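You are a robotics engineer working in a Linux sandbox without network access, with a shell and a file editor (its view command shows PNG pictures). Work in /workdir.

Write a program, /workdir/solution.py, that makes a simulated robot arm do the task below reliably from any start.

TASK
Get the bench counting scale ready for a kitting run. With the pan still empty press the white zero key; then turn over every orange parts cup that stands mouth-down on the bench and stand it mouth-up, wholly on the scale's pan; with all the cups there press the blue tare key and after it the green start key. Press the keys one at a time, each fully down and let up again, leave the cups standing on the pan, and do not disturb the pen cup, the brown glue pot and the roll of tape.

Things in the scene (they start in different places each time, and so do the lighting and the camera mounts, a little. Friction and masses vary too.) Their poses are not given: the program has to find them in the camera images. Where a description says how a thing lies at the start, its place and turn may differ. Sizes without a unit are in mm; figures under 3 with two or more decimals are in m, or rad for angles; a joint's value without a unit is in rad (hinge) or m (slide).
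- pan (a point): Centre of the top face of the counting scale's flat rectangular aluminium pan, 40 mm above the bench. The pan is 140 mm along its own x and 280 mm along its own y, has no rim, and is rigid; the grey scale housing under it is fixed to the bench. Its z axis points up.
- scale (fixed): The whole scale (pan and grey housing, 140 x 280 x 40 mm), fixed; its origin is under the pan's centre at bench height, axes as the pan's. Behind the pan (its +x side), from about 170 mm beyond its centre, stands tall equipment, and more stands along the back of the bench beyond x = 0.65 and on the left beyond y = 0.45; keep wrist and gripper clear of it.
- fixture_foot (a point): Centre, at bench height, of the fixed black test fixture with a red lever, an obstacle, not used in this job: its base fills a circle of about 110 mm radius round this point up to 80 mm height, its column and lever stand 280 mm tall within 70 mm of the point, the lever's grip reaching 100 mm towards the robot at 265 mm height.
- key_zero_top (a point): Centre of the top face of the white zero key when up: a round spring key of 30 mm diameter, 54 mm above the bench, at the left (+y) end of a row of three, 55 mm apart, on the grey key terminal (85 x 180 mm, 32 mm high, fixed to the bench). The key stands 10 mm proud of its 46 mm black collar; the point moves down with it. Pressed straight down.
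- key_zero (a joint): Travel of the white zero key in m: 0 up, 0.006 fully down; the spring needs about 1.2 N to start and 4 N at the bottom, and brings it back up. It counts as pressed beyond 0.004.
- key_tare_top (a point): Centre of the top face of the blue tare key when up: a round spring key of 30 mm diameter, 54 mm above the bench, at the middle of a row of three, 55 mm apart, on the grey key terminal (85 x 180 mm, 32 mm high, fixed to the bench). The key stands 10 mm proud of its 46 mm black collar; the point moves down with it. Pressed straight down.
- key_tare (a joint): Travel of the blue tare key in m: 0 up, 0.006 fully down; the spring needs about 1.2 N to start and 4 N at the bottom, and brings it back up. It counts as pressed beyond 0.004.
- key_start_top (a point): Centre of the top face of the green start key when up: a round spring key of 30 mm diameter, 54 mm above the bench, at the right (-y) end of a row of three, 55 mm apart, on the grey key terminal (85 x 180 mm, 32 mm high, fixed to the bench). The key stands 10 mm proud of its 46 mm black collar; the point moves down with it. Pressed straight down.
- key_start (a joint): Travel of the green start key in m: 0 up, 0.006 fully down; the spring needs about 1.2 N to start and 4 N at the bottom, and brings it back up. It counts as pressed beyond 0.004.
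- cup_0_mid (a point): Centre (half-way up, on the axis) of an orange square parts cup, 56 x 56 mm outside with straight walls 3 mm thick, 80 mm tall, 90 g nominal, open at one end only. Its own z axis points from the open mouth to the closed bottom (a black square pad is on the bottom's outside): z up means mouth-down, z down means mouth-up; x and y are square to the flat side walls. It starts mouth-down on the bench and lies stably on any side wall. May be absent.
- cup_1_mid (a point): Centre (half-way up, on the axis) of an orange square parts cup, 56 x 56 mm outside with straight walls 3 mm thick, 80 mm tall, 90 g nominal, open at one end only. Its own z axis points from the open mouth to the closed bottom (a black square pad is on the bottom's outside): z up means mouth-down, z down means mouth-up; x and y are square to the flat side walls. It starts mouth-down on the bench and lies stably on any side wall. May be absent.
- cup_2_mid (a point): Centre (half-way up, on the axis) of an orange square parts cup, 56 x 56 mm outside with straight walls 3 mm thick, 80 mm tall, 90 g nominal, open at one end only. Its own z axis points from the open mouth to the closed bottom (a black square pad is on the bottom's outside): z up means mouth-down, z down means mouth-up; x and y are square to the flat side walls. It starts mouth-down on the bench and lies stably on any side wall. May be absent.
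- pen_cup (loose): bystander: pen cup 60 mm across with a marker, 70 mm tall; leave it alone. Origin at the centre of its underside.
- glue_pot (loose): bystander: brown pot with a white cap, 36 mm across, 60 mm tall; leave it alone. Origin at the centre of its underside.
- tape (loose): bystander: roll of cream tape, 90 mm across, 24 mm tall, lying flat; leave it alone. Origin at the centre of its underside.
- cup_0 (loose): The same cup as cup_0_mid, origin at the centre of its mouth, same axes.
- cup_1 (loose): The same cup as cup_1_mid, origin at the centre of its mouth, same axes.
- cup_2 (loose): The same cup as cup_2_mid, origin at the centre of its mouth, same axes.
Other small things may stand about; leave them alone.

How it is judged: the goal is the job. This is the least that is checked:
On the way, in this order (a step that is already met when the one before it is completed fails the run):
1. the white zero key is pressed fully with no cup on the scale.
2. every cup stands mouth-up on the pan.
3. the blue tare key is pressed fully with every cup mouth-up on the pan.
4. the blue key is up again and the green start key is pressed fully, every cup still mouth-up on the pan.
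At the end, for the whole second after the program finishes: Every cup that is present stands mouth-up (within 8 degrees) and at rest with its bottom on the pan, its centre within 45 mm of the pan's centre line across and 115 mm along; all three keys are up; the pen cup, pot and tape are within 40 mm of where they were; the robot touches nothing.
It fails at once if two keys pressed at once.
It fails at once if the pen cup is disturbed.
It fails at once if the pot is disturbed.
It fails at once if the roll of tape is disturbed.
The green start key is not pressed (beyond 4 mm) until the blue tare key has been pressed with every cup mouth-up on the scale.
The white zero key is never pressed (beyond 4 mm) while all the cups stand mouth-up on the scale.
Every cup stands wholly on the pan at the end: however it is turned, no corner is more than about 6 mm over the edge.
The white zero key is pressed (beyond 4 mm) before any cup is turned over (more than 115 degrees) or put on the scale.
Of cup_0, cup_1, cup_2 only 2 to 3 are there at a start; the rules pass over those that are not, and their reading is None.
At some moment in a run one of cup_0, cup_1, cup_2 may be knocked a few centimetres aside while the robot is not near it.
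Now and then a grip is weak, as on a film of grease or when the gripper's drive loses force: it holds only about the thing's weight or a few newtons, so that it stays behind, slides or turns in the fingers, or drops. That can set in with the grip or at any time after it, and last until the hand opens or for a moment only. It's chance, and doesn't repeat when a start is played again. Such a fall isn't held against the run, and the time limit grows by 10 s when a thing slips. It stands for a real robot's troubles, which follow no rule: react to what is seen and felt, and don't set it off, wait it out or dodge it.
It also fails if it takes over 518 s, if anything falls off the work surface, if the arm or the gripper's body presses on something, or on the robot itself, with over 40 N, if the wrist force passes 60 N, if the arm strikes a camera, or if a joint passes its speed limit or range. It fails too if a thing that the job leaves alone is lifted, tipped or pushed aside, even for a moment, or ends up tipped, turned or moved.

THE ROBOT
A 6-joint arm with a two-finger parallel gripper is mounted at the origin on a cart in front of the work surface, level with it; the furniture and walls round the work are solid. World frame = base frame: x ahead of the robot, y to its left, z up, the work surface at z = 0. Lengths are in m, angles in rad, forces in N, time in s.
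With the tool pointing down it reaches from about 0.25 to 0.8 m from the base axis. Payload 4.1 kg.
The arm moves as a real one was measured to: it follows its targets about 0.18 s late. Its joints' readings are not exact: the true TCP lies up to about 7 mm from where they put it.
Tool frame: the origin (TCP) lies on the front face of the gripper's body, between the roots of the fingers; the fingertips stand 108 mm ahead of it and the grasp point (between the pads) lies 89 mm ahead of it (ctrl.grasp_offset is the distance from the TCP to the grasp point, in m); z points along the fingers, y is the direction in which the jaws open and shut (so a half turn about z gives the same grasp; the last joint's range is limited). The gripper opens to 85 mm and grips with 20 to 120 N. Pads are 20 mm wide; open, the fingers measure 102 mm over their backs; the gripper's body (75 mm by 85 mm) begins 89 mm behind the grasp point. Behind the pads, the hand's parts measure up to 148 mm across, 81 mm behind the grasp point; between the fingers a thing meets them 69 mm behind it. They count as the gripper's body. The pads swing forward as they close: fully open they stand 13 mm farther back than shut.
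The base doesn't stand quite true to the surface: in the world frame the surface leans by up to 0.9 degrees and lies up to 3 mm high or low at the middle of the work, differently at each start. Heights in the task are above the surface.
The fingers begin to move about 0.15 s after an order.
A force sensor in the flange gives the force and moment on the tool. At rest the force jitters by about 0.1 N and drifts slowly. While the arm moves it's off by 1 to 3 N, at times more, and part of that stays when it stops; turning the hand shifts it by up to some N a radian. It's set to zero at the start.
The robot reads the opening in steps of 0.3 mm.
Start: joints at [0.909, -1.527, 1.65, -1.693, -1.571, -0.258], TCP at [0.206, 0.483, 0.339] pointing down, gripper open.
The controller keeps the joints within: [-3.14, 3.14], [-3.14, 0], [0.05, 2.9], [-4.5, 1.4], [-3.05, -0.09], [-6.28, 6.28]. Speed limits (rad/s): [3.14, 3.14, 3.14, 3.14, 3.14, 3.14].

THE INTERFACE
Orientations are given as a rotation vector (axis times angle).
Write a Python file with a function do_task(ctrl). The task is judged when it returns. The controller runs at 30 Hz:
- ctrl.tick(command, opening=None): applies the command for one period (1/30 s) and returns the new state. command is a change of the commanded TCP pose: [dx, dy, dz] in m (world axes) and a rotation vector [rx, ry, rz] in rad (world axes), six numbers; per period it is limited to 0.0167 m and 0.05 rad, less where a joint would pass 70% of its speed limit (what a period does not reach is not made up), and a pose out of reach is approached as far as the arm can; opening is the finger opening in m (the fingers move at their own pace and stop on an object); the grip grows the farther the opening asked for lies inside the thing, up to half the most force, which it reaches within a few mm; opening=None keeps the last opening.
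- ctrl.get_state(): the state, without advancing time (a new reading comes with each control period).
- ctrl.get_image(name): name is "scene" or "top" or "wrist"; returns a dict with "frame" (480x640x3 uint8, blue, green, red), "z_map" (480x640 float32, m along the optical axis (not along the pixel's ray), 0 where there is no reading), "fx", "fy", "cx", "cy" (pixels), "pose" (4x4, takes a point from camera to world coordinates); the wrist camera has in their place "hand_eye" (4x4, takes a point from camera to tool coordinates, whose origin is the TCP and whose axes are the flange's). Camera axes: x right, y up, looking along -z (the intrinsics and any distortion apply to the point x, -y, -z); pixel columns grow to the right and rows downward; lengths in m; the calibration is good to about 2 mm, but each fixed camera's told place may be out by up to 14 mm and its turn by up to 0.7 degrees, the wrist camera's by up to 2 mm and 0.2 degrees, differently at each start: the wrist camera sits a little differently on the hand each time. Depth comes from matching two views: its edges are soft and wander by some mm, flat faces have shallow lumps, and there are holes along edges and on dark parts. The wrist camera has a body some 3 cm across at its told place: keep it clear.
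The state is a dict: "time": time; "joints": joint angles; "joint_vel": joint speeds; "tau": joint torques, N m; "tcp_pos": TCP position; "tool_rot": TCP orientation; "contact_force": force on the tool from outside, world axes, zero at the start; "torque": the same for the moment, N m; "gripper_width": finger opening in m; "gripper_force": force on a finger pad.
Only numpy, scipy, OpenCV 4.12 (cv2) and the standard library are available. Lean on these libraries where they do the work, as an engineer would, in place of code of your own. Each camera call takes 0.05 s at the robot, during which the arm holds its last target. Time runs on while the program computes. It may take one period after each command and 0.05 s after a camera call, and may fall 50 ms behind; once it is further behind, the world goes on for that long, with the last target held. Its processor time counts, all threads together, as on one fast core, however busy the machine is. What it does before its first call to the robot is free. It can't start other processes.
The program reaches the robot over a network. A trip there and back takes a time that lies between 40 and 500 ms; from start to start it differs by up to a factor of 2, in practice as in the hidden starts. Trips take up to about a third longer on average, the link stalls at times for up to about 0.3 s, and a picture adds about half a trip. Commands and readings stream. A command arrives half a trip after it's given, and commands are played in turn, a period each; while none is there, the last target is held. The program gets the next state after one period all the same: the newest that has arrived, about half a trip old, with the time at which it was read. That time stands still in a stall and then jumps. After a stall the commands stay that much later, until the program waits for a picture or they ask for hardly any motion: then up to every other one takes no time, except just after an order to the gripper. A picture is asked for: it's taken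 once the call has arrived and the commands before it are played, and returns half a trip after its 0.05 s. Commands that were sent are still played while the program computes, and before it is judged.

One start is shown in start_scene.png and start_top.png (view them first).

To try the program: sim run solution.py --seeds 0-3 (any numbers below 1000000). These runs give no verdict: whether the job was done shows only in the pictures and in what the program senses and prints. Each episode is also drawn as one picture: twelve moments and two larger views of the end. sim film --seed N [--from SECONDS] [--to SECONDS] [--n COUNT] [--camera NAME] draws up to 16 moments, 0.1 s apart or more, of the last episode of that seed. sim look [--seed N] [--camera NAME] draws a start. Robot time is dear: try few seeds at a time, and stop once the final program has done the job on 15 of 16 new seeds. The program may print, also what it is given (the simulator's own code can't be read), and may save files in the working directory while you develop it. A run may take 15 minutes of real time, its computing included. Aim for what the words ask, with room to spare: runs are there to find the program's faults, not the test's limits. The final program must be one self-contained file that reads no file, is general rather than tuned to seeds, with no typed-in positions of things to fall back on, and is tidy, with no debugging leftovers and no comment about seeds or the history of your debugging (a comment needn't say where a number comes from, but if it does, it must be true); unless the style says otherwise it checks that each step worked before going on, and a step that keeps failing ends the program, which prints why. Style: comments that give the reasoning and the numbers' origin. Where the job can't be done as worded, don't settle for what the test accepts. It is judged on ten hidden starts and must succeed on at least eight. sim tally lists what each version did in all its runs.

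View /workdir/start_scene.png

View /workdir/start_top.png

```bash
cd /workdir; ls -la; sim --help; sim run --help; sim look --help; sim film --help; nproc; python3 -V
```

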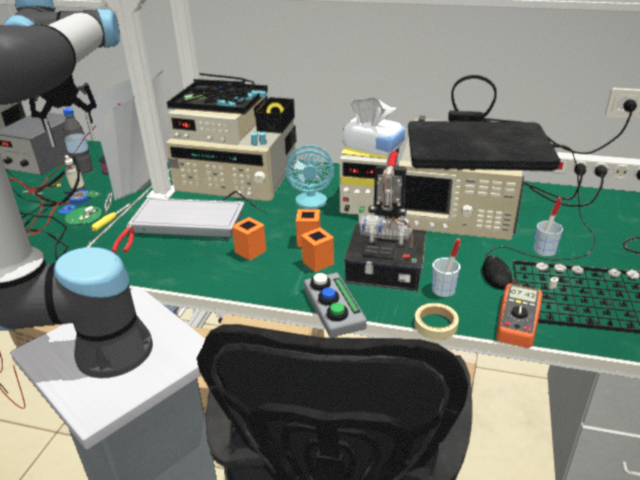

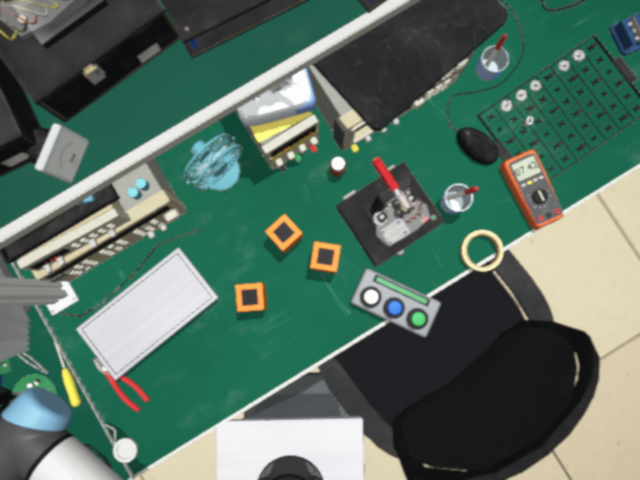

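```text
total 876
drwxr-xr-x  3 agent agent   4096 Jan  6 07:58 .
drwxr-xr-x 23 root  root    4096 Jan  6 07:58 ..
drwxr-xr-x  2 agent agent   4096 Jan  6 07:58 pics
-rw-r--r--  1 agent agent 490694 Jan  1  1970 start_scene.png
-rw-r--r--  1 agent agent 390496 Jan  1  1970 start_top.png
usage: sim [-h] {run,look,film,tally} ...

positional arguments:
  {run,look,film,tally}

options:
  -h, --help            show this help message and exit
usage: sim run [-h] [--seeds SEEDS] [--film] program

positional arguments:
  program

options:
  -h, --help     show this help message and exit
  --seeds SEEDS
  --film
usage: sim look [-h] [--seed SEED] [--camera CAMERA]

options:
  -h, --help       show this help message and exit
  --seed SEED
  --camera CAMERA
usage: sim film [-h] [--seed SEED] [--from START] [--to STOP] [--n N]
                [--camera CAMERA]

options:
  -h, --help       show this help message and exit
  --seed SEED
  --from START
  --to STOP
  --n N
  --camera CAMERA
4
Python 3.13.15
```

```bash
cd /workdir; for s in 1 2 3 4 5 6 7 8; do sim look --seed $s --camera top; done; sim look --seed 1 --camera wrist; ls pics; python3 -c "import numpy,scipy,cv2;print(numpy.__version__,scipy.__version__,cv2.__version__)"; python3 -c "import matplotlib"; pip list 2>/dev/null
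```

```text
picture: /workdir/pics/look_1.png
picture: /workdir/pics/look_2.png
picture: /workdir/pics/look_3.png
picture: /workdir/pics/look_4.png
picture: /workdir/pics/look_5.png
picture: /workdir/pics/look_6.png
picture: /workdir/pics/look_7.png
picture: /workdir/pics/look_8.png
picture: /workdir/pics/look_9.png
look_1.png
look_2.png
look_3.png
look_4.png
look_5.png
look_6.png
look_7.png
look_8.png
look_9.png
2.3.5 1.16.1 4.12.0
Traceback (most recent call last):
  File "<string>", line 1, in <module>
    import matplotlib
ModuleNotFoundError: No module named 'matplotlib'
```

```bash
cd /workdir; python3 -c "
import cv2,numpy as np
im=[cv2.imread(f'pics/look_{i}.png') for i in range(1,10)]
print([i.shape for i in im])
cv2.imwrite('m.png',np.vstack([np.hstack(im[3*i:3*i+3]) for i in range(3)]))"
```

View /workdir/m.png

```text
[(480, 640, 3), (480, 640, 3), (480, 640, 3), (480, 640, 3), (480, 640, 3), (480, 640, 3), (480, 640, 3), (480, 640, 3), (480, 640, 3)]
```

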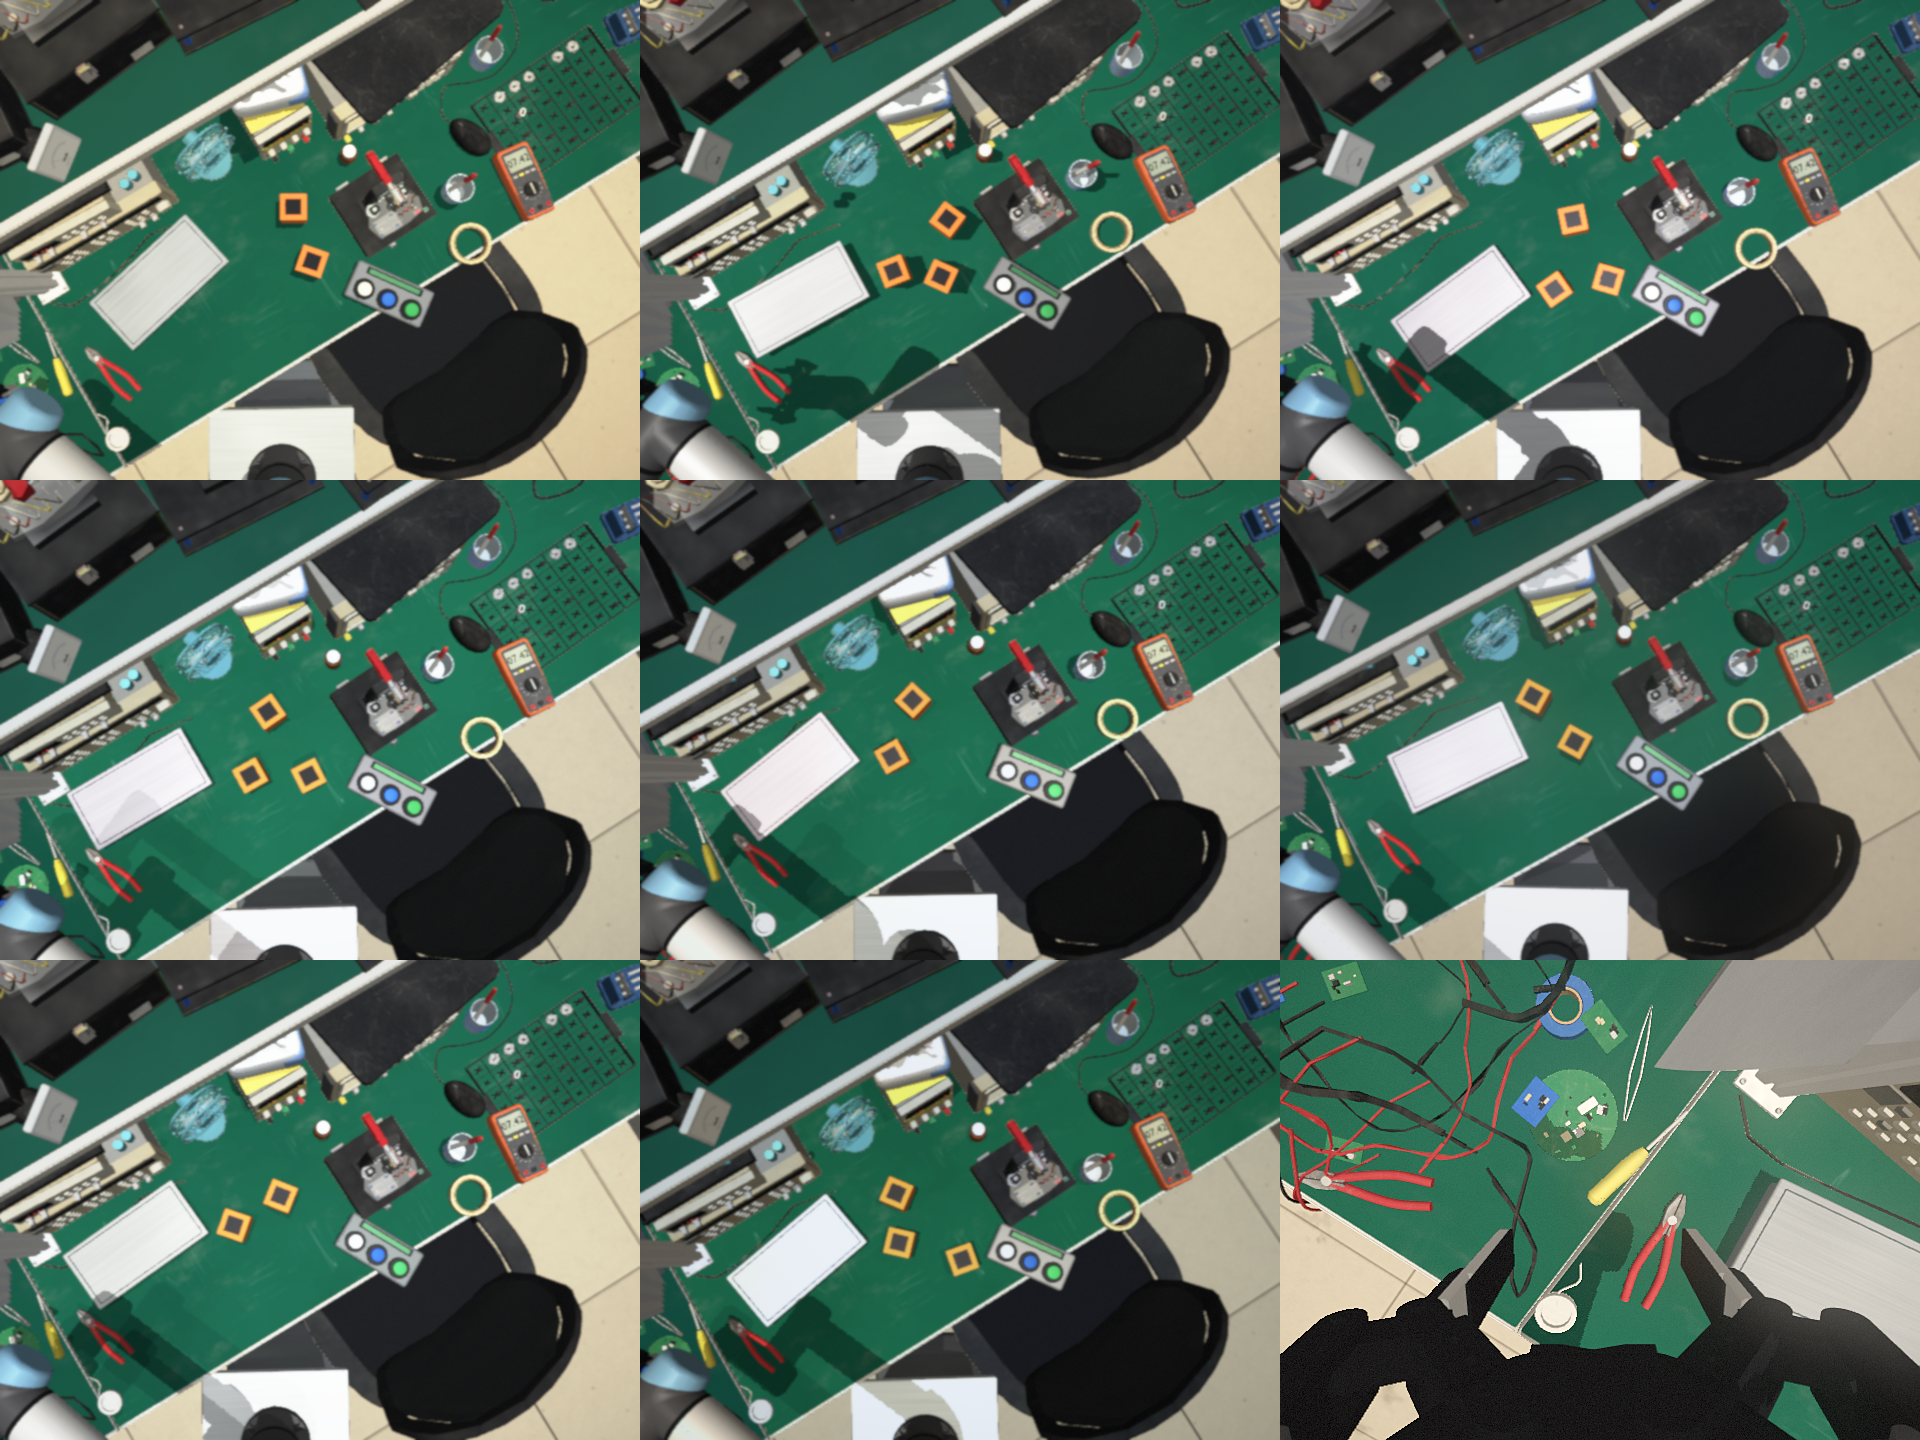

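```bash
cd /workdir; mkdir -p d; cat > cap.py <<'E'
import pickle,numpy as np,time
def do_task(ctrl):
    s=ctrl.get_state(); print(s, ctrl.grasp_offset, [a for a in dir(ctrl) if a[0]!='_'])
    d={n:ctrl.get_image(n) for n in('scene','top','wrist')}
    d['s']=s
    for n in('scene','top','wrist'):
        print(n,{k:(np.round(v,4) if k not in('frame','z_map') else v.shape) for k,v in d[n].items()})
    pickle.dump(d,open('d/cap_%d.pkl'%(time.time()*1000%1e7),'wb'))
E
sim run cap.py --seeds 2; ls d
```

```text
seed 2: ran (3.73 s)
  peaks (forces smoothed over 0.04 s; joint_speed as a share of its limit): {'wrist_N': 0.03, 'joint_speed': 0.0}
  printed:
    {'time': 0.0, 'joints': array([ 0.908904, -1.527096,  1.649604, -1.6932  , -1.5708  , -0.258096]), 'joint_vel': array([-0.00085016, -0.00099684,  0.00146958,  0.00047134,  0.00176813,
           -0.00149881]), 'tau': array([ 7.48249167e-02, -2.54238809e+01, -2.29434839e+01, -2.55519097e+00,
           -1.79756245e-02, -2.91781369e-02]), 'tcp_pos': array([0.20627848, 0.48277398, 0.33885472]), 'tool_rot': array([ 2.62175225e+00,  1.73083450e+00, -1.53429822e-04]), 'contact_force': array([0., 0., 0.]), 'torque': array([-7.85087520e-05,  7.42981334e-04,  5.60277359e-04]), 'gripper_force': 0.0, 'gripper_width': 0.085536} 0.0889 ['Unreachable', 'get_image', 'get_state', 'grasp_offset', 'tick']
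    scene {'frame': (480, 640, 3), 'z_map': (480, 640), 'fx': np.float64(590.4076), 'fy': np.float64(590.4076), 'cx': np.float64(330.4183), 'cy': np.float64(236.316), 'pose': array([[ 0.7207,  0.3675, -0.5878, -0.3172],
           [-0.6932,  0.3738, -0.6162, -0.9688],
           [-0.0067,  0.8516,  0.5241,  0.8156],
           [ 0.    ,  0.    ,  0.    ,  1.    ]])}
    top {'frame': (480, 640, 3), 'z_map': (480, 640), 'fx': np.float64(615.5502), 'fy': np.float64(615.5502), 'cx': np.float64(315.0892), 'cy': np.float64(236.5012), 'pose': array([[-0.0306,  0.996 , -0.0834,  0.4299],
           [-0.9994, -0.032 , -0.0152, -0.0897],
           [-0.0178,  0.0829,  0.9964,  1.4029],
           [ 0.    ,  0.    ,  0.    ,  1.    ]])}
    wrist {'frame': (480, 640, 3), 'z_map': (480, 640), 'fx': np.float64(363.2711), 'fy': np.float64(363.2711), 'cx': np.float64(321.2568), 'cy': np.float64(235.3121), 'hand_eye': array([[ 6.000e-04,  9.756e-01,  2.197e-01,  6.600e-02],
           [ 1.000e+00, -6.000e-04, -0.000e+00,  7.000e-04],
           [ 1.000e-04,  2.197e-01, -9.756e-01, -8.100e-02],
           [ 0.000e+00,  0.000e+00,  0.000e+00,  1.000e+00]])}
1 run
cap_2527121.pkl
```

```bash
cd /workdir; cat > v.py <<'E'
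import pickle,numpy as np,cv2,glob
from scipy.spatial.transform import Rotation as Ro
def cloud(im,T):
    z=im['z_map'];v,u=np.mgrid[:480,:640]
    P=np.stack([(u-im['cx'])/im['fx']*z,-(v-im['cy'])/im['fy']*z,-z],-1)
    return P@T[:3,:3].T+T[:3,3], z>0
def hmap(clouds,res=0.002,x=(-0.2,1.0),y=(-0.7,0.8),zmax=0.6):
    H=np.full((int((x[1]-x[0])/res),int((y[1]-y[0])/res)),-0.05);C=np.zeros(H.shape+(3,),np.uint8)
    P=np.vstack([c[0] for c in clouds]);F=np.vstack([c[1] for c in clouds])
    o=np.argsort(P[:,2]);P=P[o];F=F[o]
    i=((x[1]-P[:,0])/res).astype(int);j=((y[1]-P[:,1])/res).astype(int)
    k=(i>=0)&(j>=0)&(i<H.shape[0])&(j<H.shape[1])&(P[:,2]>-0.05)&(P[:,2]<zmax)
    H[i[k],j[k]]=P[k,2];C[i[k],j[k]]=F[k]
    Hc=cv2.applyColorMap(np.clip((H+0.02)/0.45*255,0,255).astype(np.uint8),cv2.COLORMAP_TURBO)
    for im in(Hc,C):
        for xx in np.arange(-.2,1.01,.1):
            r=int((x[1]-xx)/res);cv2.line(im,(0,r),(im.shape[1],r),(200,200,200),1);cv2.putText(im,'%.1f'%xx,(0,r),0,.4,(255,255,255))
        for yy in np.arange(-.7,.81,.1):
            r=int((y[1]-yy)/res);cv2.line(im,(r,0),(r,im.shape[0]),(200,200,200),1);cv2.putText(im,'%.1f'%yy,(r,12),0,.4,(255,255,255))
    return np.hstack([Hc,C])
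if __name__=='__main__':
    d=pickle.load(open(glob.glob('d/cap*')[0],'rb'))
    cl=[]
    for n in('top','scene'):
        P,ok=cloud(d[n],d[n]['pose']);cl.append((P[ok],d[n]['frame'][ok]))
    a=hmap(cl,zmax=0.9)
    ims=[]
    for n in('top','wrist'):
        z=d[n]['z_map']
        if n=='top': z=cloud(d[n],d[n]['pose'])[0][...,2];c=cv2.applyColorMap(np.clip((z+.02)/.15*255,0,255).astype(np.uint8),cv2.COLORMAP_TURBO)
        else: c=cv2.applyColorMap(np.clip(z/.5*255,0,255).astype(np.uint8),cv2.COLORMAP_TURBO)
        c[d[n]['z_map']==0]=0;ims.append(cv2.resize(c,(750,562)))
    cv2.imwrite('m.png',np.vstack([a,np.hstack(ims)]))
E
python3 v.py
```

View /workdir/m.png

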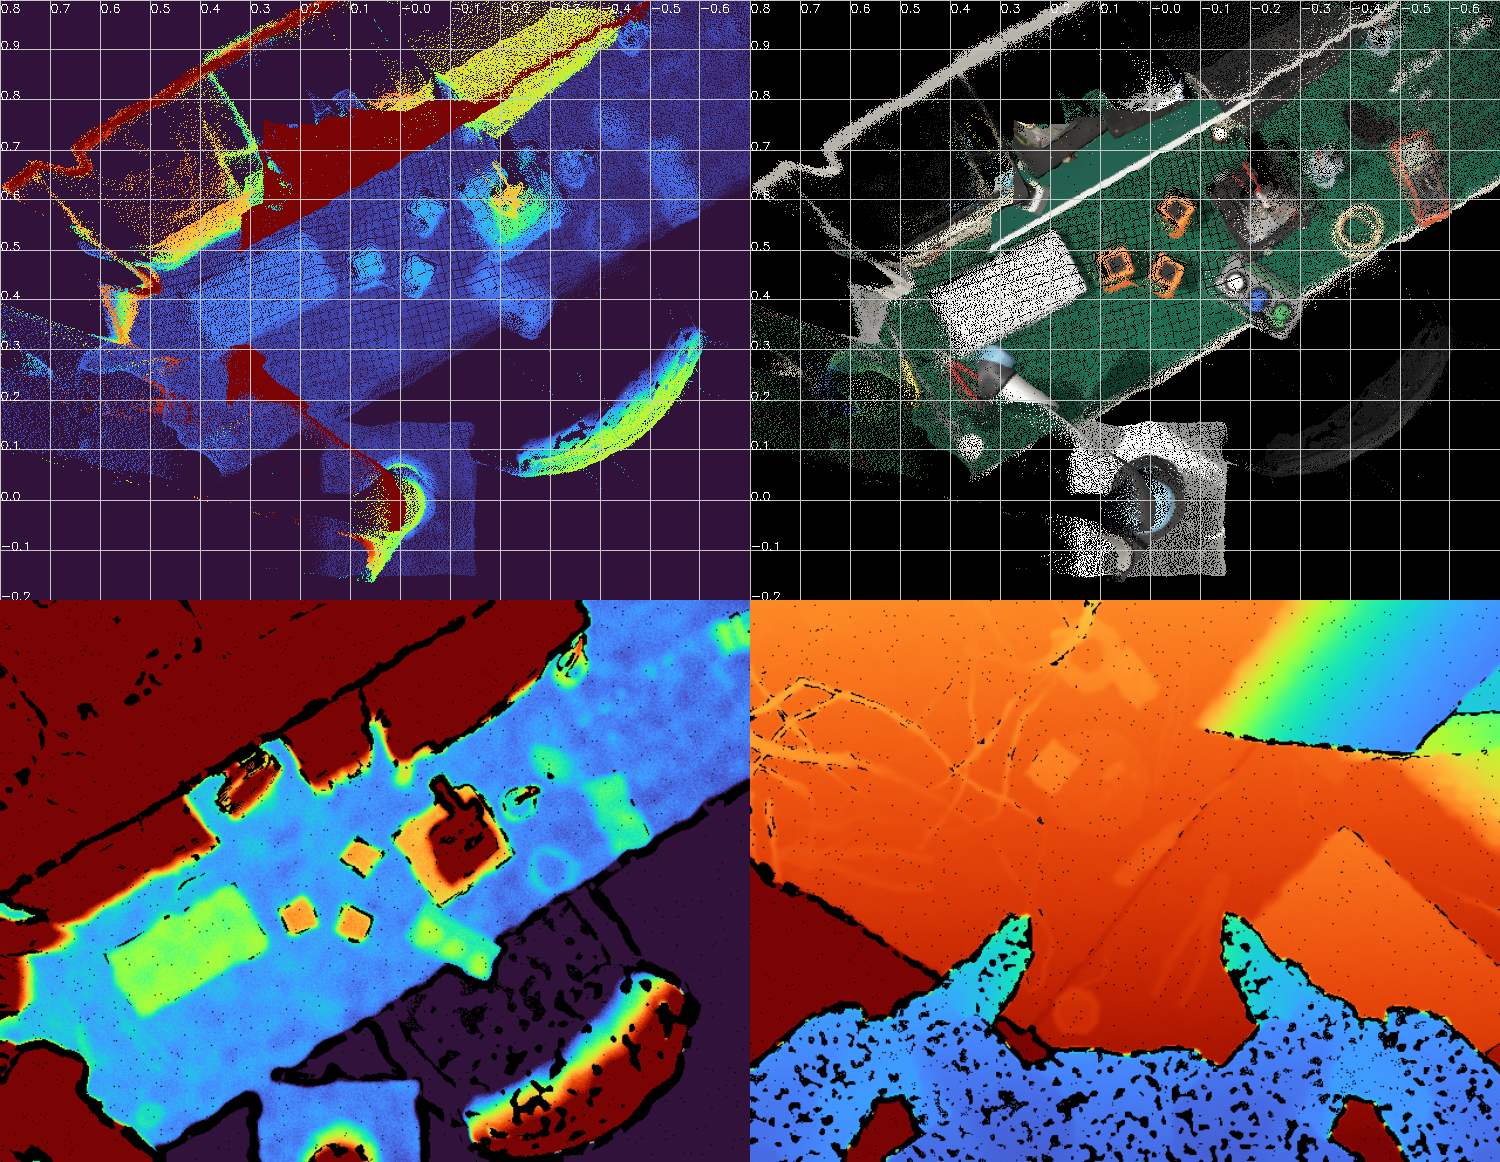

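```bash
cd /workdir; cat > t.py <<'E'
from v import *
d=pickle.load(open(glob.glob('d/cap*')[0],'rb'))
q=d['s']['joints']
def fk(q,D,A):
    al=[np.pi/2,0,0,np.pi/2,-np.pi/2,0];T=np.diag([-1.,-1,1,1])
    for i in range(6):
        c,s,ca,sa=np.cos(q[i]),np.sin(q[i]),np.cos(al[i]),np.sin(al[i])
        T=T@np.array([[c,-s*ca,s*sa,A[i]*c],[s,c*ca,-c*sa,A[i]*s],[0,sa,ca,D[i]],[0,0,0,1]])
    return T
np.set_printoptions(precision=4,suppress=True)
print(fk(q,[.1625,0,0,.1333,.0997,.0996],[0,-.425,-.3922,0,0,0]))
print(fk(q,[.163,0,0,.134,.1,.1],[0,-.425,-.392,0,0,0]))
print(Ro.from_rotvec(d['s']['tool_rot']).as_matrix(),d['s']['tcp_pos'])
P,ok=cloud(d['top'],d['top']['pose'])
for u,v in[(100,130),(200,80),(150,150),(300,40),(200,160),(100,230),(20,280),(380,160),(390,200),(520,380),(270,110)]:print(u,v,P[v,u])
P,ok=cloud(d['wrist'],d['wrist']['hand_eye'])
P=P[ok&(d['wrist']['z_map']<.2)];P=P[(P[:,2]<.12)&(abs(P[:,0])<.045)]
im=np.zeros((600,1200,3),np.uint8)
for p in P[::1]:
    c=cv2.applyColorMap(np.uint8([[np.clip(p[0]/.045*255,0,255)]]),cv2.COLORMAP_TURBO)[0,0]
    r=int(400-p[2]*3000)
    if 0<=r<600: im[r,np.clip(int(300+p[1]*3000),0,599)]=c; im[r,int(900+p[0]*3000)]=c
for z in range(-60,121,20):cv2.line(im,(0,400-z*3),(1200,400-z*3),(90,90,90));cv2.putText(im,str(z),(0,400-z*3),0,.4,(255,255,255))
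for y in range(-80,81,20):
  for o in(300,900):cv2.line(im,(o+y*3,0),(o+y*3,600),(90,90,90));cv2.putText(im,str(y),(o+y*3,12),0,.4,(255,255,255))
cv2.imwrite('m.png',im)
E
python3 t.py
```

View /workdir/m.png

```text
[[ 0.9196 -0.3929 -0.0001  0.2068]
 [-0.3929 -0.9196 -0.0001  0.4823]
 [-0.      0.0001 -1.      0.4396]
 [ 0.      0.      0.      1.    ]]
[[ 0.9196 -0.3929 -0.0001  0.2063]
 [-0.3929 -0.9196 -0.0001  0.4828]
 [-0.      0.0001 -1.      0.4397]
 [ 0.      0.      0.      1.    ]]
[[ 0.3929  0.9196 -0.0001]
 [ 0.9196 -0.3929 -0.0001]
 [-0.0001 -0.     -1.    ]] [0.2063 0.4828 0.3389]
100 130 [0.6378 0.1903 0.6413]
200 80 [0.6986 0.0625 0.6399]
150 150 [0.611  0.1283 0.6364]
300 40 [ 0.7475 -0.0664  0.6371]
200 160 [0.7142 0.1748 0.0906]
100 230 [0.5557 0.3481 0.2132]
20 280 [0.4627 0.4992 0.2242]
380 160 [ 0.4299 -0.0897  1.4029]
390 200 [ 0.5942 -0.218   0.2259]
520 380 [ 0.2232 -0.4927  0.0751]
270 110 [0.7719 0.0067 0.2507]
```

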